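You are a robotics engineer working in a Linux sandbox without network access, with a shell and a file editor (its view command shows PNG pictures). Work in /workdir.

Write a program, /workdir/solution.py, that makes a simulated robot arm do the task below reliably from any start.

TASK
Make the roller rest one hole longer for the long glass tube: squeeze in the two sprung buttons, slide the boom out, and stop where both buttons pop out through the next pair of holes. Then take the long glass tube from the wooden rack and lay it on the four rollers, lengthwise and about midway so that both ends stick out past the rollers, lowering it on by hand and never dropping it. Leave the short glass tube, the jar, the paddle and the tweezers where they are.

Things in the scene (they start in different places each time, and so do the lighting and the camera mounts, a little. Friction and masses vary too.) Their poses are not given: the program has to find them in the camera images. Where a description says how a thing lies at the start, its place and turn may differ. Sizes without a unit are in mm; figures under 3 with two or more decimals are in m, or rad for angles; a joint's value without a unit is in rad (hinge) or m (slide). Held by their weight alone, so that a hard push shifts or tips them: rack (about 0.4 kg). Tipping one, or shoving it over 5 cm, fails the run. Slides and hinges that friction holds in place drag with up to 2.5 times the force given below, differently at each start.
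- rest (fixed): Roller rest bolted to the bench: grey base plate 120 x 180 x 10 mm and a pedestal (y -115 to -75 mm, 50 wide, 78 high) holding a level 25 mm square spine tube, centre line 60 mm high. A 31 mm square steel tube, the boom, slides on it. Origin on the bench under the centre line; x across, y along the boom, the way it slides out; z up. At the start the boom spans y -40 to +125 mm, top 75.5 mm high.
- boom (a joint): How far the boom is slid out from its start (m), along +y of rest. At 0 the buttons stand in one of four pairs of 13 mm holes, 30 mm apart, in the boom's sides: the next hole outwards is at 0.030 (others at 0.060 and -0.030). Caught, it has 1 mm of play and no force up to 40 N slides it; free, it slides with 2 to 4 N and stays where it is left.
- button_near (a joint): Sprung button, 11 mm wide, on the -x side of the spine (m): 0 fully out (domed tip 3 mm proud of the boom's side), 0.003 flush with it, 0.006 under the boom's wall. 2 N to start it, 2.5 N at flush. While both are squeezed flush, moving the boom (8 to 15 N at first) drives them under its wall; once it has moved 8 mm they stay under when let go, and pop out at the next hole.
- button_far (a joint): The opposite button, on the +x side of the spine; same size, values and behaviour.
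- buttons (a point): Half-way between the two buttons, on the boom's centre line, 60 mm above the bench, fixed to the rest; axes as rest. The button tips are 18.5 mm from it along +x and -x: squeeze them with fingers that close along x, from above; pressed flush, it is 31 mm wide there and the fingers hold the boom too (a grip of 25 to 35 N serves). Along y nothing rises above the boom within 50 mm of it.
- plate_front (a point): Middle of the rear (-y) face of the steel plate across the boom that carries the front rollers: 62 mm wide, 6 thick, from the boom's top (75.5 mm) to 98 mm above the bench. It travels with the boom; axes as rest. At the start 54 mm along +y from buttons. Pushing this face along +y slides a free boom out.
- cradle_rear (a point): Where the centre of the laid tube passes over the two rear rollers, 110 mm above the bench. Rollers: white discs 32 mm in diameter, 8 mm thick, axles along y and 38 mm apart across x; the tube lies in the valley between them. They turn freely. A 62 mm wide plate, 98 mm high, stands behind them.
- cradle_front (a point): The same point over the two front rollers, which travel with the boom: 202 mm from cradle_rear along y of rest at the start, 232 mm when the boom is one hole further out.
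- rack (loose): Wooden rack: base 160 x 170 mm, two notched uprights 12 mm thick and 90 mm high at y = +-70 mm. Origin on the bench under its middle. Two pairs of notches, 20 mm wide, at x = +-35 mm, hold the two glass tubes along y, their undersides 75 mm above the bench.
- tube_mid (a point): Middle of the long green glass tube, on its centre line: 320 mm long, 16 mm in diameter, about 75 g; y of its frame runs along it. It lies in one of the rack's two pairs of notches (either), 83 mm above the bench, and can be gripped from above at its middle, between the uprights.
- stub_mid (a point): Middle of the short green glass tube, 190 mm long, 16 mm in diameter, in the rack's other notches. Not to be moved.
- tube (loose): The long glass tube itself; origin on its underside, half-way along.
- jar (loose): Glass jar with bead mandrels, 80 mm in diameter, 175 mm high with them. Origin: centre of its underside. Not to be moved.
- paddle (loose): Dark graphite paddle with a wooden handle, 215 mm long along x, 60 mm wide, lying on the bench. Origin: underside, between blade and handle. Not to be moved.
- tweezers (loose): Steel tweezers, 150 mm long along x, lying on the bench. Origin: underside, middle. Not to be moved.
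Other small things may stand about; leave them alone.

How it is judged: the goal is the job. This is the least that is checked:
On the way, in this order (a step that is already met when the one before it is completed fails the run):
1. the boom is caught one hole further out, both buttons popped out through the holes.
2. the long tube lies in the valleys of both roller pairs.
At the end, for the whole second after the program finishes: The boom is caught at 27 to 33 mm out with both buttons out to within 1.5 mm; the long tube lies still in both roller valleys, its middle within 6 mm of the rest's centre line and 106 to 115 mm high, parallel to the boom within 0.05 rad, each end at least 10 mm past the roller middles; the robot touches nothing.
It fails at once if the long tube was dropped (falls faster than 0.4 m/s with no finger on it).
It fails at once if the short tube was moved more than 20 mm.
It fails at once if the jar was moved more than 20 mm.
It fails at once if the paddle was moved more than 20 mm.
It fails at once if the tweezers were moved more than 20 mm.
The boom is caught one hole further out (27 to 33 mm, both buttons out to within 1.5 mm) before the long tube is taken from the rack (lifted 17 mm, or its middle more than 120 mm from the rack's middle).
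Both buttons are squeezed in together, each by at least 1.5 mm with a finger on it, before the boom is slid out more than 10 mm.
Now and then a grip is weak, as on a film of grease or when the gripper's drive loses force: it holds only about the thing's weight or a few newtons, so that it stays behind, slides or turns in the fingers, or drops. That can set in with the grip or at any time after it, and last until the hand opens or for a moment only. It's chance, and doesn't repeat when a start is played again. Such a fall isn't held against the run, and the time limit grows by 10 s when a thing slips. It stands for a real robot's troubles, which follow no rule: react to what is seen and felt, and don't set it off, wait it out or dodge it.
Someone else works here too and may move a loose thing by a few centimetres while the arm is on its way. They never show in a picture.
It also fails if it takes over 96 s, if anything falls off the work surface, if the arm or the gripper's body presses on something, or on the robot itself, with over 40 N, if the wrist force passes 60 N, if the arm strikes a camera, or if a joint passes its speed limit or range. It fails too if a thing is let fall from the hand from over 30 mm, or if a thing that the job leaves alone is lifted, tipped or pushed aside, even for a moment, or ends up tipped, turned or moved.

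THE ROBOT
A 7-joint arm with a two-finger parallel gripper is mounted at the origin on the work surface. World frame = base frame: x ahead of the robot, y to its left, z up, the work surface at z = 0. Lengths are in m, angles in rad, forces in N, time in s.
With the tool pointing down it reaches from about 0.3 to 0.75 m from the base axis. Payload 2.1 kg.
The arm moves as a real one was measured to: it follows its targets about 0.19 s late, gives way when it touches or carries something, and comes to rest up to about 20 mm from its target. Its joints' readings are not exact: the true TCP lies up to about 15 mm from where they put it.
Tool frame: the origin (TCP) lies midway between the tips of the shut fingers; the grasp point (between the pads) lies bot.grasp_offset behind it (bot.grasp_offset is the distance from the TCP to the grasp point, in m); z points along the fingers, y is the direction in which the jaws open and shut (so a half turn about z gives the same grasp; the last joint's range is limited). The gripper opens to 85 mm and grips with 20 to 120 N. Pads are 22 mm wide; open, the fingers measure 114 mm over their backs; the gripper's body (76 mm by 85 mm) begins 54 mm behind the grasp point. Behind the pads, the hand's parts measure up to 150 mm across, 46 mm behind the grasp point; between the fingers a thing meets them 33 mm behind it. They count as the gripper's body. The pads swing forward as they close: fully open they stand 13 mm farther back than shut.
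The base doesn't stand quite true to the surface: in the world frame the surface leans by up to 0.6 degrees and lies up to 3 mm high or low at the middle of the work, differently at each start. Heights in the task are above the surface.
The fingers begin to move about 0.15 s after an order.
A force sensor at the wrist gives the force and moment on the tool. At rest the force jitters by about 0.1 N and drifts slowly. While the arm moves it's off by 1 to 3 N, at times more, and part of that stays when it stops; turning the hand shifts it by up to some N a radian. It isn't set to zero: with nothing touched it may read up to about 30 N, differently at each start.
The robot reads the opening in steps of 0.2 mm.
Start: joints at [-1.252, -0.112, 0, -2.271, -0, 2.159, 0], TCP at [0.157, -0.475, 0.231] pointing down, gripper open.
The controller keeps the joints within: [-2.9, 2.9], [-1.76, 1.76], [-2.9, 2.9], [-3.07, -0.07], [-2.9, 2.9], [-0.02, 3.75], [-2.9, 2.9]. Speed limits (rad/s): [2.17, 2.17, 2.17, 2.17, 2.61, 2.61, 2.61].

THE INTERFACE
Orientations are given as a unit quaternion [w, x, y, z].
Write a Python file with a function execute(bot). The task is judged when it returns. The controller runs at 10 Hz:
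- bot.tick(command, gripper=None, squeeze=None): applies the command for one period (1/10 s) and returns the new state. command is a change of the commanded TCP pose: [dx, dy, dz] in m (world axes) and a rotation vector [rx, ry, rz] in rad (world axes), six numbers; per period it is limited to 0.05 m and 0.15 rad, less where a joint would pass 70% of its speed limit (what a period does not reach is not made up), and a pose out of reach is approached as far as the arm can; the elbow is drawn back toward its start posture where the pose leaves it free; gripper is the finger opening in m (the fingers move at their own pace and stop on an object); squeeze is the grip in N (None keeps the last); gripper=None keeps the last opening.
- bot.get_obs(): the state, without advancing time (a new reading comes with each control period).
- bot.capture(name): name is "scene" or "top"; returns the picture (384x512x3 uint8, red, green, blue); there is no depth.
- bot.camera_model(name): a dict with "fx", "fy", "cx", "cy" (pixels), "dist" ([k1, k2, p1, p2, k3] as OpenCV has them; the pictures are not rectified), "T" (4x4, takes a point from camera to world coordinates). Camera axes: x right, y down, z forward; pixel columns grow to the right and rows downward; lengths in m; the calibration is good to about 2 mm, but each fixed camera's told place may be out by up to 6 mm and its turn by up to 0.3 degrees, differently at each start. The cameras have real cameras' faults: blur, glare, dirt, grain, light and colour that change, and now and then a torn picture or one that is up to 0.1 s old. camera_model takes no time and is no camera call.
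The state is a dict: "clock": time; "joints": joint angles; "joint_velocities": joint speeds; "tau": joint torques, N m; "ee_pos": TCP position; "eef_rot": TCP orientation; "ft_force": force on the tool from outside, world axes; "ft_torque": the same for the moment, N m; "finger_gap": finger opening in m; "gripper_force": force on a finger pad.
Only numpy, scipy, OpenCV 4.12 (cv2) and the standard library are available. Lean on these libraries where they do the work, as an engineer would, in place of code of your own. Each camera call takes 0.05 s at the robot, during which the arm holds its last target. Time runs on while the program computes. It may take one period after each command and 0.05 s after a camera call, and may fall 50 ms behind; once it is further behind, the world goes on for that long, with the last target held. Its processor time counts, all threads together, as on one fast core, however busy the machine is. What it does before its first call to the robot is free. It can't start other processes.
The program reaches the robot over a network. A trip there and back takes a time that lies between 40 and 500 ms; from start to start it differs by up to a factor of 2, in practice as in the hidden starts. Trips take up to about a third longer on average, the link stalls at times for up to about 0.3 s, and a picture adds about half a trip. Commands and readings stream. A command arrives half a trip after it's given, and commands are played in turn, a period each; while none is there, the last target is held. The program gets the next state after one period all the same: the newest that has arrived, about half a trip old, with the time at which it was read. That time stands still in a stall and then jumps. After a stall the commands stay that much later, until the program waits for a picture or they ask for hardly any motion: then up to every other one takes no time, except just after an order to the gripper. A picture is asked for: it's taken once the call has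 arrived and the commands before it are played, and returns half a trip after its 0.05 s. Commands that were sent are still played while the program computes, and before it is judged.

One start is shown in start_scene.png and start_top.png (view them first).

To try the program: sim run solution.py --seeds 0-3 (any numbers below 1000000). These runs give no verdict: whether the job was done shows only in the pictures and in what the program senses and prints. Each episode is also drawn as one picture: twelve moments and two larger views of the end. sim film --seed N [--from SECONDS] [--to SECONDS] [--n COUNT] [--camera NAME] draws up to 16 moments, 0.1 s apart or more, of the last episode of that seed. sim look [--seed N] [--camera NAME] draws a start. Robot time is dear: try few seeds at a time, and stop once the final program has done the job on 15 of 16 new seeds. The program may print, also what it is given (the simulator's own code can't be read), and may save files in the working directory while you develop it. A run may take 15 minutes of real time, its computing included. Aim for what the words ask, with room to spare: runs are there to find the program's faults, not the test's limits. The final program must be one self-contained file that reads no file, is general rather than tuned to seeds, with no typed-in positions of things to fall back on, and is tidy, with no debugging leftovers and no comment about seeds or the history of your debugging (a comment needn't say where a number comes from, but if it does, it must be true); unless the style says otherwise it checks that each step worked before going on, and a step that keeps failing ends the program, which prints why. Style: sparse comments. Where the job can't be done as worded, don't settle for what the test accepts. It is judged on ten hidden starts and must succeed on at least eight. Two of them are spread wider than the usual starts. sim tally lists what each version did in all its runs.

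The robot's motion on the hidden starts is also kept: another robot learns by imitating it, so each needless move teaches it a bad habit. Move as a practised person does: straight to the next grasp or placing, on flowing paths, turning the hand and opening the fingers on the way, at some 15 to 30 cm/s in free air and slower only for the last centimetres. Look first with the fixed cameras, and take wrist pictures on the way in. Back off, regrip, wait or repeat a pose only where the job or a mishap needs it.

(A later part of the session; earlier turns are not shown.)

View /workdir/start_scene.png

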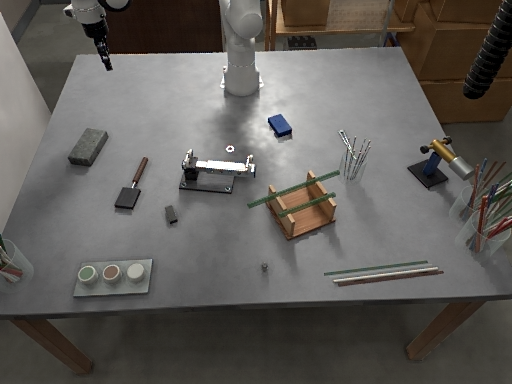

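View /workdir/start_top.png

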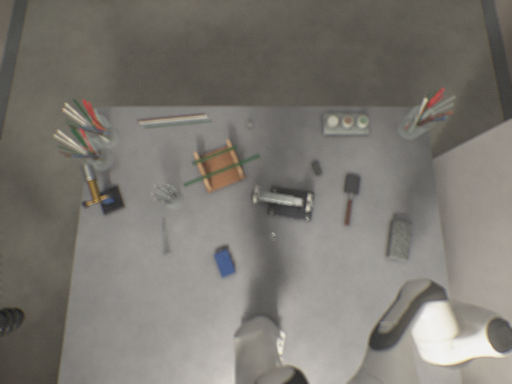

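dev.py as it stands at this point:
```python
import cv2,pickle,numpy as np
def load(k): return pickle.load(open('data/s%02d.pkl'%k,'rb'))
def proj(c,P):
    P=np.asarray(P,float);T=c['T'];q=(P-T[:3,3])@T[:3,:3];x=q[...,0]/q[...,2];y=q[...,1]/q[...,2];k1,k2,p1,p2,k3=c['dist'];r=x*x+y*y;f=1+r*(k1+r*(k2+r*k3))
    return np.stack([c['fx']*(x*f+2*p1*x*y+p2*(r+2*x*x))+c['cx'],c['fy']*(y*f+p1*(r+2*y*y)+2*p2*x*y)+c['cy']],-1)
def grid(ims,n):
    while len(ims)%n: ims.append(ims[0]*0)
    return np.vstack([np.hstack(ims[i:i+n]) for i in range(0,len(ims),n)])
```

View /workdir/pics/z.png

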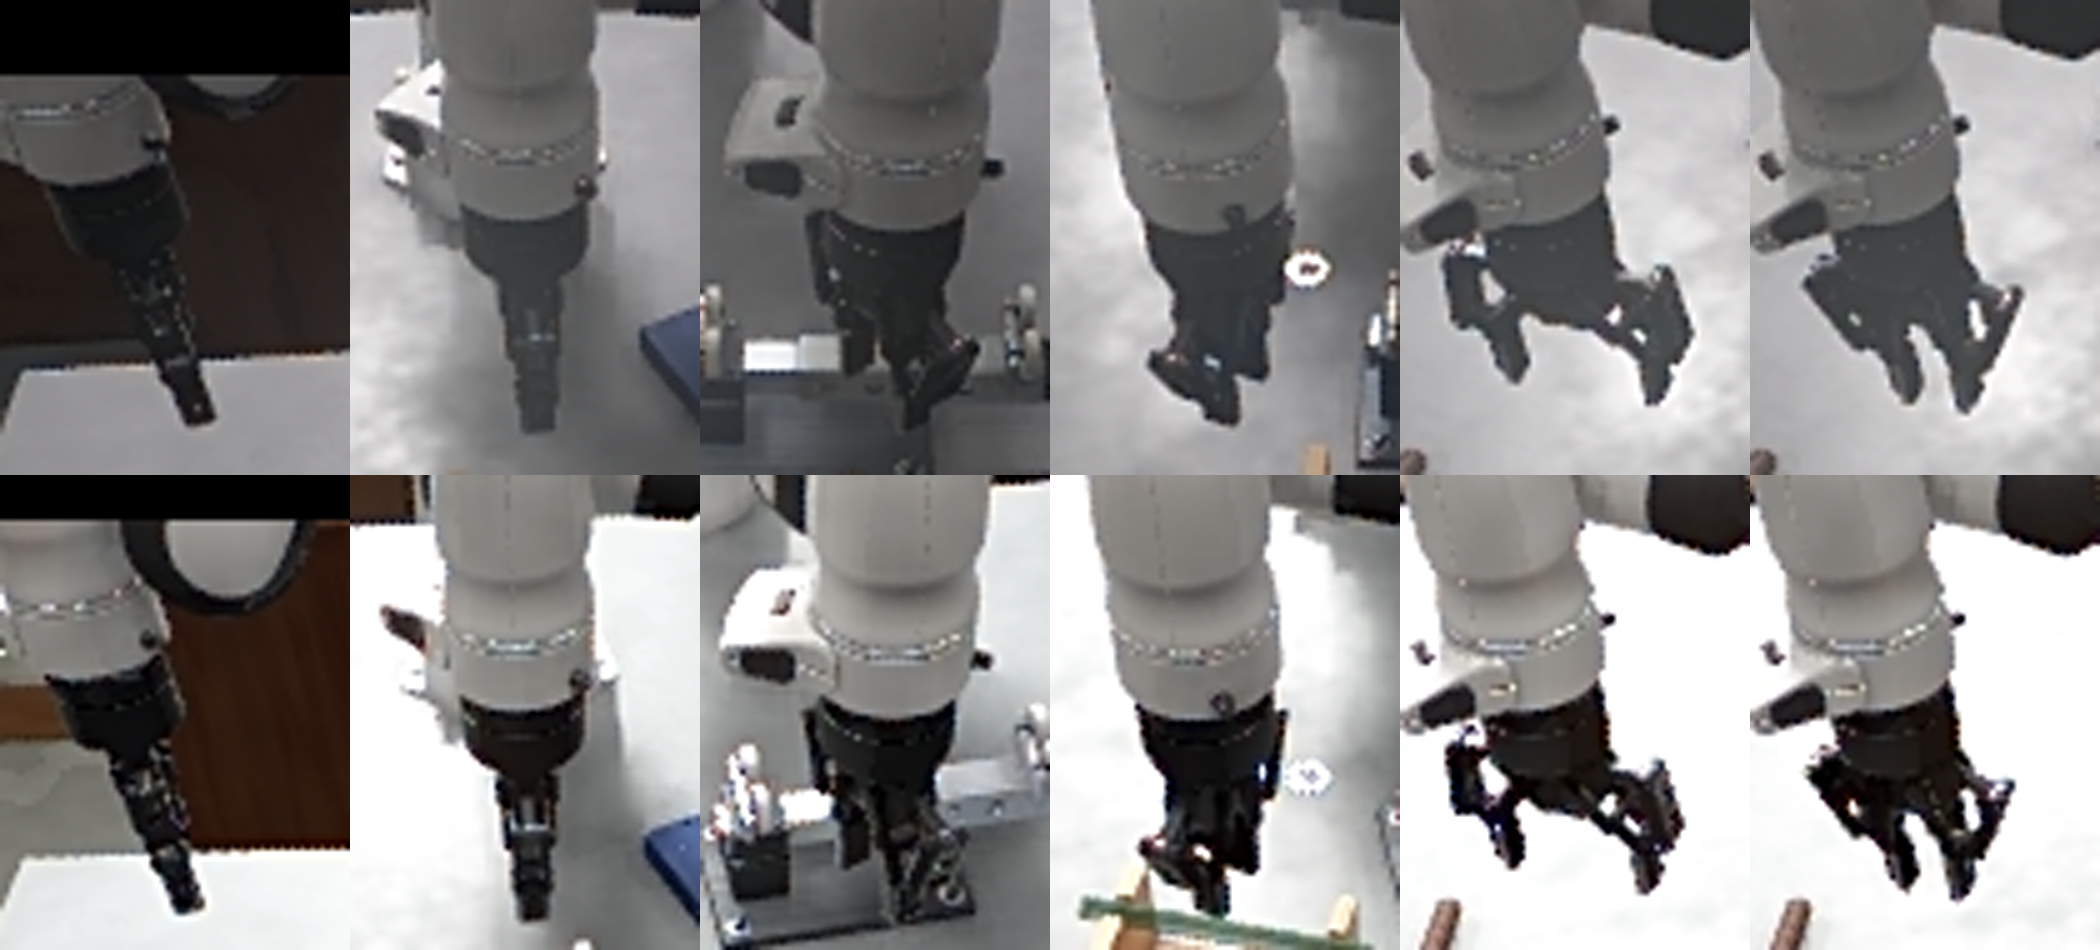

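```bash
cd /workdir; cat >> dev.py <<'E'
from scipy.spatial.transform import Rotation as R
DH=[(0,.333,0),(0,0,-np.pi/2),(0,.316,np.pi/2),(.0825,0,np.pi/2),(-.0825,.384,-np.pi/2),(0,0,np.pi/2),(.088,0,np.pi/2)]
def fk(q,L=0.107):
    T=np.eye(4);ax=[];o=[]
    for (a,d,al),t in zip(DH,q):
        ca,sa,c,s=np.cos(al),np.sin(al),np.cos(t),np.sin(t)
        T=T@np.array([[c,-s,0,a],[s*ca,c*ca,-sa,-sa*d],[s*sa,c*sa,ca,ca*d],[0,0,0,1]]);ax.append(T[:3,2]);o.append(T[:3,3])
    p=T[:3,3]+L*T[:3,2];ax=np.array(ax)
    return p,T[:3,:3],np.vstack([np.cross(ax,p-np.array(o)).T,ax.T])
E
python3 -c "
from dev import *
np.set_printoptions(precision=1,suppress=True,linewidth=200)
d=pickle.load(open('data/m352190.pkl','rb'))
for i in (0,50,120):
    o=d['log'][i][3];p,M,J=fk(o['joints']);print(M.T@(o['ee_pos']-p)*1e3,(R.from_matrix(M).inv()*R.from_quat(o['eef_rot'],scalar_first=True)).as_rotvec()*1e3)
for i in (0,37,46,55,64,73,82,91,100,122,123,146,147):
    p,q,g,o=d['log'][i];L=.107+np.linalg.norm(o['ee_pos']-fk(o['joints'])[0]);_,M,J=fk(o['joints'],L)
    e=np.r_[o['ee_pos']-p,(R.from_quat(o['eef_rot'],scalar_first=True)*R.from_quat(q).inv()).as_rotvec()]
    print(i,o['joints']*1e3,np.linalg.pinv(J)@e*1e3)
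"
```

View /workdir/pics/film_20_7.png

```text
[  0.   -0.  173.4] [ 0.  0. -0.]
[ -0.   -0.  173.4] [ 0. -0. -0.]
[ -0.   -0.  173.4] [ 0. -0.  0.]
0 [-1252.   -104.1     0.  -2270.2     0.   2159.3     0. ] [-0.2  0.5 -0.2  0.7 -0.  -0.2 -0.6]
37 [ -442.1  -173.6   441.5 -2521.6   106.5  2345.   1474.5] [  1.8  -9.3  -4.8  -5.3   5.1 -20.3 -21. ]
46 [ -316.6  -155.9   314.9 -2513.6    71.4  2347.   1500.6] [  1.1  -8.7  -4.3  -6.3   5.1 -19.4 -21.1]
55 [ -233.   -143.2   230.7 -2504.2    50.2  2347.1  1516.3] [  0.8  -8.1  -3.9  -6.2   5.1 -19.1 -21. ]
64 [ -170.9  -142.    175.7 -2504.2    39.1  2347.   1531.5] [  0.9  -8.5  -3.4  -6.1   4.9 -19.3 -20.4]
73 [ -123.4  -141.    134.9 -2504.1    31.   2347.   1544.4] [  1.   -8.4  -3.2  -6.2   4.6 -19.5 -20. ]
82 [  -89.6  -132.1   100.1 -2504.1    23.6  2354.3  1549.3] [  0.4  -5.8  -3.4  -3.3   4.5 -20.8 -20.4]
91 [  -67.3  -124.7    77.8 -2504.1    18.9  2361.2  1552.9] [  0.2  -4.4  -3.3  -0.6   4.4 -22.4 -20.3]
100 [  -55.2  -125.8    53.1 -2504.1    13.3  2361.3  1554.2] [-0.6 22.9 -1.8 13.3  1.6 -7.6 -7.9]
122 [   75.8   336.5    90.7 -1891.6   -34.4  2241.3  1268.7] [  0.5  -3.2  -1.2 -19.1   3.6  30.8  13.3]
123 [   93.1   336.6    72.5 -1891.5   -34.4  2241.3  1266.8] [  3.   -2.4  -2.2 -18.4  -3.7  30.4  13.9]
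146 [  -37.4   336.6  -131.3 -1889.7    36.2  2232.3  1865.6] [  3.4  -4.6  -2.  -17.6 -17.8  22.3 -10. ]
147 [  -56.9   336.6  -110.9 -1889.     36.2  2232.3  1867.6] [  1.5  -3.2  -0.4 -15.7  -9.7  21.6  -9.7]
```

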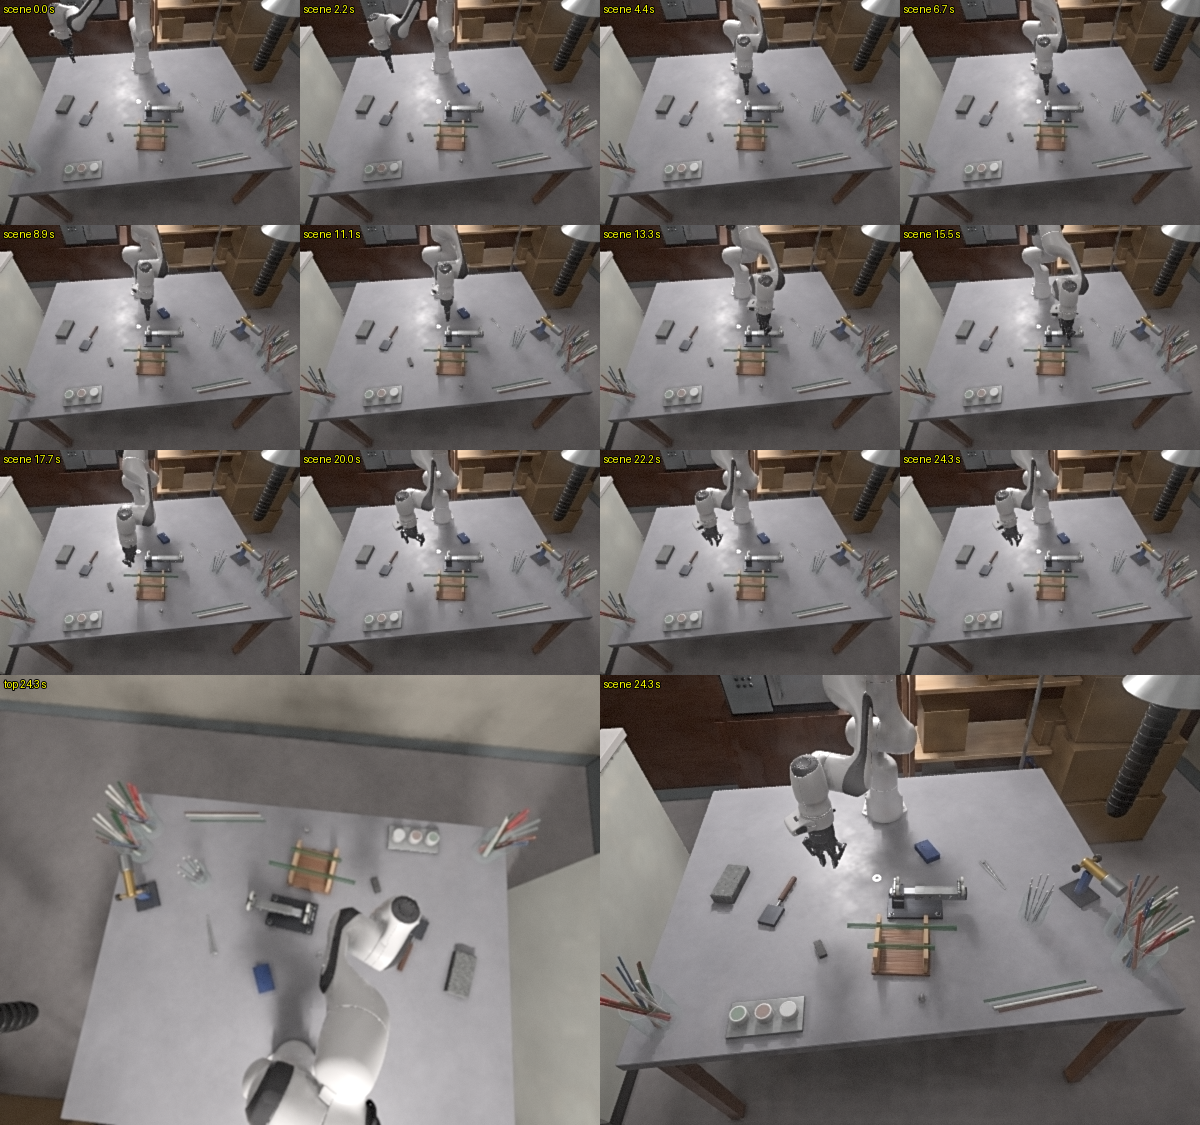

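```bash
cd /workdir; cat > vis.py <<'E'
import itertools

import cv2
import numpy as np
from scipy import ndimage, optimize
from scipy.spatial import ConvexHull
from scipy.spatial.transform import Rotation

MM = 1e-3
UP = np.array([0.0, 0.0, 1.0])

BUTTONS = np.array([0, 45, 60]) * MM
HOLE_PITCH = 30 * MM
CRADLE_MID = np.array([0, 25, 110]) * MM
TUBE_LENGTH, TUBE_RADIUS, RACK_HEIGHT = 320 * MM, 8 * MM, 83 * MM


class Failure(Exception):
    pass


def unit(v):
    return v / np.maximum(np.linalg.norm(v, axis=-1, keepdims=True), 1e-12)


def planar(points, pose):
    """Carry points from the frame of a thing standing at (x, y, yaw) to the bench frame."""
    c, s = np.cos(pose[2]), np.sin(pose[2])
    return points @ np.array([[c, s, 0], [-s, c, 0], [0, 0, 1]]) + [pose[0], pose[1], 0]


class Camera:
    def __init__(self, model):
        self.K = np.array([[model["fx"], 0, model["cx"]], [0, model["fy"], model["cy"]], [0, 0, 1]])
        self.dist = np.asarray(model["dist"], float)
        T = np.asarray(model["T"], float)
        self.R, self.eye = T[:3, :3], T[:3, 3]

    def project(self, points):
        q = (points - self.eye) @ self.R
        x, y = q[..., 0] / q[..., 2], q[..., 1] / q[..., 2]
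        k1, k2, p1, p2, k3 = self.dist
        r = x * x + y * y
        f = 1 + r * (k1 + r * (k2 + r * k3))
        u = x * f + 2 * p1 * x * y + p2 * (r + 2 * x * x)
        v = y * f + 2 * p2 * x * y + p1 * (r + 2 * y * y)
        return np.stack([u, v], -1) * self.K.diagonal()[:2] + self.K[:2, 2]

    def rays(self, pixels):
        xy = cv2.undistortPoints(np.asarray(pixels, float).reshape(-1, 1, 2), self.K, self.dist)[:, 0]
        return unit(np.c_[xy, np.ones(len(xy))] @ self.R.T)

    def at_height(self, pixels, z):
        d = self.rays(pixels)
        return self.eye + d * ((z - self.eye[2]) / d[:, 2])[:, None]


def sample(image, pixels):
    return cv2.remap(image, pixels.astype(np.float32), None, cv2.INTER_LINEAR, borderMode=cv2.BORDER_REPLICATE)


class View:
    def __init__(self, camera, picture):
        self.cam = camera
        self.rgb = np.sqrt(picture.astype(np.float32) / 255)
        self.grey = cv2.GaussianBlur(cv2.cvtColor(self.rgb, cv2.COLOR_RGB2GRAY), (0, 0), 0.5)
        r, g, b = cv2.split(cv2.GaussianBlur(self.rgb, (0, 0), 0.8))
        self.green = np.minimum(g - r, g - b)


class Part:
    """A convex solid, with its sharp edges."""

    def __init__(self, corners, edges=()):
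        self.corners = np.asarray(corners, float)
        self.planes = np.unique(ConvexHull(self.corners).equations.round(7), axis=0)
        self.edges = list(edges)


def box(x, y, z):
    corners = np.array(list(itertools.product(x, y, z))) * MM
    return Part(corners, [(i, i | b) for i in range(8) for b in (1, 2, 4) if not i & b])


def roller(x, y):
    a = np.linspace(0, 2 * np.pi, 12, endpoint=False)
    return Part(np.array([(x + 16 * np.cos(t), y + s, 95.3 + 16 * np.sin(t)) for t in a for s in (-4, 4)]) * MM)


REST_FIXED = [box((-60, 60), (-130, 50), (0, 10)), box((-25, 25), (-115, -75), (10, 78)),
              box((-12.5, 12.5), (-75, -40), (47.5, 72.5)), box((-31, 31), (-103, -97), (78, 98)),
              roller(-19, -91), roller(19, -91)]
REST_BOOM = [box((-15.5, 15.5), (-40, 125), (44.5, 75.5)), box((-31, 31), (99, 105), (75.5, 98)),
             roller(-19, 111), roller(19, 111)]


def outline(parts, place, cam, silhouette=False, step=7 * MM):
    """Short visible pieces (n, 2, 3) of the parts' edges, in the model frame."""
    frame = place(np.vstack([np.zeros(3), np.eye(3)]))
    eye = (frame[1:] - frame[0]) @ (cam.eye - frame[0])
    pieces, owner = [], []
    for k, part in enumerate(parts):
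        ring = cv2.convexHull(cam.project(place(part.corners)).astype(np.float32), returnPoints=False)[:, 0]
        edges = list(zip(ring, np.roll(ring, -1)))
        for i, j in edges if silhouette or not part.edges else part.edges:
            a, b = part.corners[i], part.corners[j]
            cuts = a + np.linspace(0, 1, int(np.linalg.norm(b - a) / step) + 2)[:, None] * (b - a)
            pieces.append(np.stack([cuts[:-1], cuts[1:]], 1))
            owner += [k] * (len(cuts) - 1)
    pieces, owner = np.concatenate(pieces), np.array(owner)
    mid = pieces.mean(1)
    ray = unit(eye - mid)
    seen = np.ones(len(mid), bool)
    for k, part in enumerate(parts):
        slope = ray @ part.planes[:, :3].T + 1e-12
        t = -(mid @ part.planes[:, :3].T + part.planes[:, 3] + 0.1 * MM) / slope
        enter, leave = np.where(slope < 0, t, -9).max(1), np.where(slope > 0, t, 9).min(1)
        seen &= ~((enter < leave) & ((owner != k) if silhouette else (leave > 0)))
    return pieces[seen]


def edge_fit(view, pieces, place, start, reach, dark_inside=False, steps=7):
    """Parameters within reach of start that put place(pieces, parameters) on the picture's edges."""
    start, reach = np.array(start, float), np.array(reach, float)
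    ends = view.cam.project(place(pieces, start))
    along = ends[:, 1] - ends[:, 0]
    length = np.linalg.norm(along, axis=1)
    normal = unit(along[:, ::-1] * [1, -1])
    mid = pieces.mean(1)
    centre = view.cam.project(place(mid, start))
    gain = np.stack([((view.cam.project(place(mid, start + d)) - centre) * normal).sum(1) for d in np.diag(reach)])
    span = np.ceil(np.abs(gain).sum(0).max()) + 3
    offsets = np.arange(-span, span + 0.1, 0.25)
    profile = sum(sample(view.grey, (ends[:, 0] + t * along)[:, None] + offsets[:, None] * normal[:, None])
                  for t in (1 / 6, 1 / 2, 5 / 6)) / 3
    slope = ndimage.gaussian_filter1d(profile, 1.2, axis=1, order=1) * 4
    slope = np.maximum(slope, 0) if dark_inside else np.abs(slope)
    peak = ndimage.maximum_filter1d(slope, 13, axis=1)
    strength = (slope / (peak + 0.03)) ** 2 * (length / length.sum())[:, None]
    grid = np.array(list(itertools.product(np.linspace(-1, 1, steps), repeat=len(start))))
    best, size = np.zeros(len(start)), 1.0
    for blur in (2.5, 1.0, 0.3, 0.3):
        table = ndimage.gaussian_filter1d(strength, blur, axis=1).astype(np.float32)
        trial = np.clip(best + size * grid, -1, 1)
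        cols = (trial @ gain + span) * 4
        score = sample(table, np.stack([cols, np.broadcast_to(np.arange(len(mid)), cols.shape)], -1)).sum(1)
        best, size = trial[score.argmax()], size * 2.2 / (steps - 1)
    return start + best * reach, score.max()


def bench_grid(cell):
    x, y = np.meshgrid(np.arange(0.2, 0.9, cell), np.arange(-0.5, 0.5, cell), indexing="ij")
    return np.stack([x, y, np.zeros_like(x)], -1)


def rest_candidates(top, count=3):
    """Places where the top picture shows a dark plate under a bright boom and rollers."""
    cell = 7 * MM
    grid = bench_grid(cell)
    layers = [sample(top.grey, top.cam.project(grid + z * UP)) for z in (0.01, 0.085)]
    u, v = np.meshgrid(*[np.arange(-22, 23) * cell / MM] * 2, indexing="ij")
    best, turn = np.full(grid.shape[:2], -np.inf), np.zeros(grid.shape[:2])
    for yaw in np.radians(np.arange(0, 360, 10)):
        x, y = np.abs(u * np.cos(yaw) + v * np.sin(yaw)), v * np.cos(yaw) - u * np.sin(yaw)
        plate = (x > 25) & (x < 57) & (np.abs(y + 40) < 87)
        bench = (x > 65) & (x < 85) & (np.abs(y + 40) < 87) | (x > 35) & (x < 65) & (np.abs(y - 75) < 20)
        boom = (x < 12) & (np.abs(y + 10) < 60) | (x < 30) & (np.abs(y + 91) < 5)
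        beside = (x > 22) & (x < 40) & (np.abs(y + 20) < 55)
        a, b = [cv2.filter2D(layer, -1, (light / light.sum() - dark / dark.sum()).astype(np.float32))
                for layer, light, dark in zip(layers, (bench, boom), (plate, beside))]
        score = np.minimum(a, b) + 0.3 * (a + b)
        turn[score > best] = yaw
        best = np.maximum(best, score)
    peaks = np.argwhere(best == ndimage.maximum_filter(best, 5))
    peaks = sorted(map(tuple, peaks), key=lambda ij: -best[ij])[:count]
    return [np.r_[grid[ij][:2], turn[ij]] for ij in peaks]


def fit_rest(view, pose, reaches):
    pieces = outline(REST_FIXED + REST_BOOM, lambda p: planar(p, pose), view.cam)
    for r in reaches:
        pose, score = edge_fit(view, pieces, planar, pose, (r, r, r * 8), steps=9)
    return pose, score


def find_rest(scene, top):
    fits = [fit_rest(top, pose, (0.016,)) for pose in rest_candidates(top)]
    from_top, a = fit_rest(top, max(fits, key=lambda f: f[1])[0], (0.006,))
    from_scene, b = fit_rest(scene, from_top, (0.016, 0.005))
    return from_scene, from_top, a, b, [f[1] for f in fits]
E
cat >> dev.py <<'E'
def over(cam,img,pcs,c,w,h,z=6,cols=None):
    u,v=cam.project(np.array(c)).astype(int);u-=w//2;v-=h//2
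    im=cv2.copyMakeBorder(img,100,100,100,100,0)[v+100:v+100+h,u+100:u+100+w,::-1]
    im=cv2.resize(im,None,fx=z,fy=z,interpolation=cv2.INTER_CUBIC)
    for s in (cam.project(pcs)-[u,v]+.5)*z-.5:
        cv2.line(im,*[tuple((p*16).astype(int)) for p in (s[0]*.8+s[1]*.2,s[0]*.2+s[1]*.8)],(0,0,255),1,cv2.LINE_AA,4)
    return im
np.set_printoptions(precision=1,suppress=True,linewidth=200)
E
cat > t1.py <<'E'
from dev import *
from vis import *
import time
ims=[];imt=[]
for k in range(16):
    d=load(k);t=time.process_time();V={n:View(Camera(d['cam'][n]),d['img'][n]) for n in d['cam']}
    s,tp,a,b,f=find_rest(V['scene'],V['top']);t=time.process_time()-t
    print(k,s*1e3,(tp-s)*1e3,'%.2f %.2f'%(a,b),np.array(f)*100,'%.2f'%t)
    for n,p,L in(('scene',s,ims),('top',tp,imt)):
        pc=planar(outline(REST_FIXED+REST_BOOM,lambda x:planar(x,p),V[n].cam),p)
        L.append(over(V[n].cam,d['img'][n],pc,[p[0],p[1],.05],96,64,5))
cv2.imwrite('pics/z.png',grid(ims,4));cv2.imwrite('pics/z2.png',grid(imt,4))
E
python3 t1.py
```

View /workdir/pics/z.png

```text
0 [ 434.6  -32.1 6073.5] [17.3 -3.6 -0.8] 0.26 0.29 [14.7 25.5  6.4] 0.44
1 [510.6 137.1 201.7] [-10.3   7.6  -9. ] 0.22 0.28 [21.4 10.1 12.1] 0.44
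2 [ 449.4   51.4 6111.9] [  3.   -3.7 -25.6] 0.23 0.29 [23.4 13.7  9.6] 0.54
3 [ 498.3 -100.    39.1] [-4.2 -6.7 20.8] 0.25 0.34 [13.8 23.6 20.5] 0.56
4 [ 480.9  -77.5 6089.9] [ 6.8  5.6 23.6] 0.22 0.29 [14.5 13.8 21.4] 0.58
5 [ 490.9   25.9 6207. ] [  1.3   3.6 -18.2] 0.28 0.32 [27.2 23.5 16. ] 0.52
6 [431.9  51.6 -53.5] [-1.9  9.5 30.9] 0.26 0.33 [25.9 17.3  8.9] 0.55
7 [ 506.5  107.2 6172.1] [ 7.3 -5.5 -6.2] 0.28 0.32 [17.6 27.9  6.4] 0.57
8 [467.2 127.1 113.8] [-11.8  -0.5   0.2] 0.24 0.39 [13.3 23.4 17.1] 0.54
9 [ 560.5 -147.3  123.3] [  9.2   4.2 -49.7] 0.21 0.34 [19.9 17.3  9.7] 0.51
10 [ 416.2 -141.7 -152.1] [-0.1 -0.6  0. ] 0.24 0.27 [14.6 17.9 13.6] 0.46
11 [ 501.4  -51.7 6073.6] [-5.6  0.9  7.5] 0.25 0.35 [24.7 19.3 11.1] 0.49
12 [ 528.6  176.5 -149.5] [-4.3  4.6  8.8] 0.28 0.28 [25.4 16.5 12.8] 0.57
13 [476.  -84.6  23.6] [  7.8  -1.2 -35.3] 0.26 0.33 [20.8 25.5 14.9] 0.56
14 [ 546.5 -105.7  160.1] [ 0.2 -0.3 23.2] 0.26 0.34 [22.7 16.9 16.6] 0.51
15 [ 469.2  162.9 6089.7] [ -2.7   0.  -16.2] 0.29 0.29 [29.2 16.8 12.3] 0.58
```

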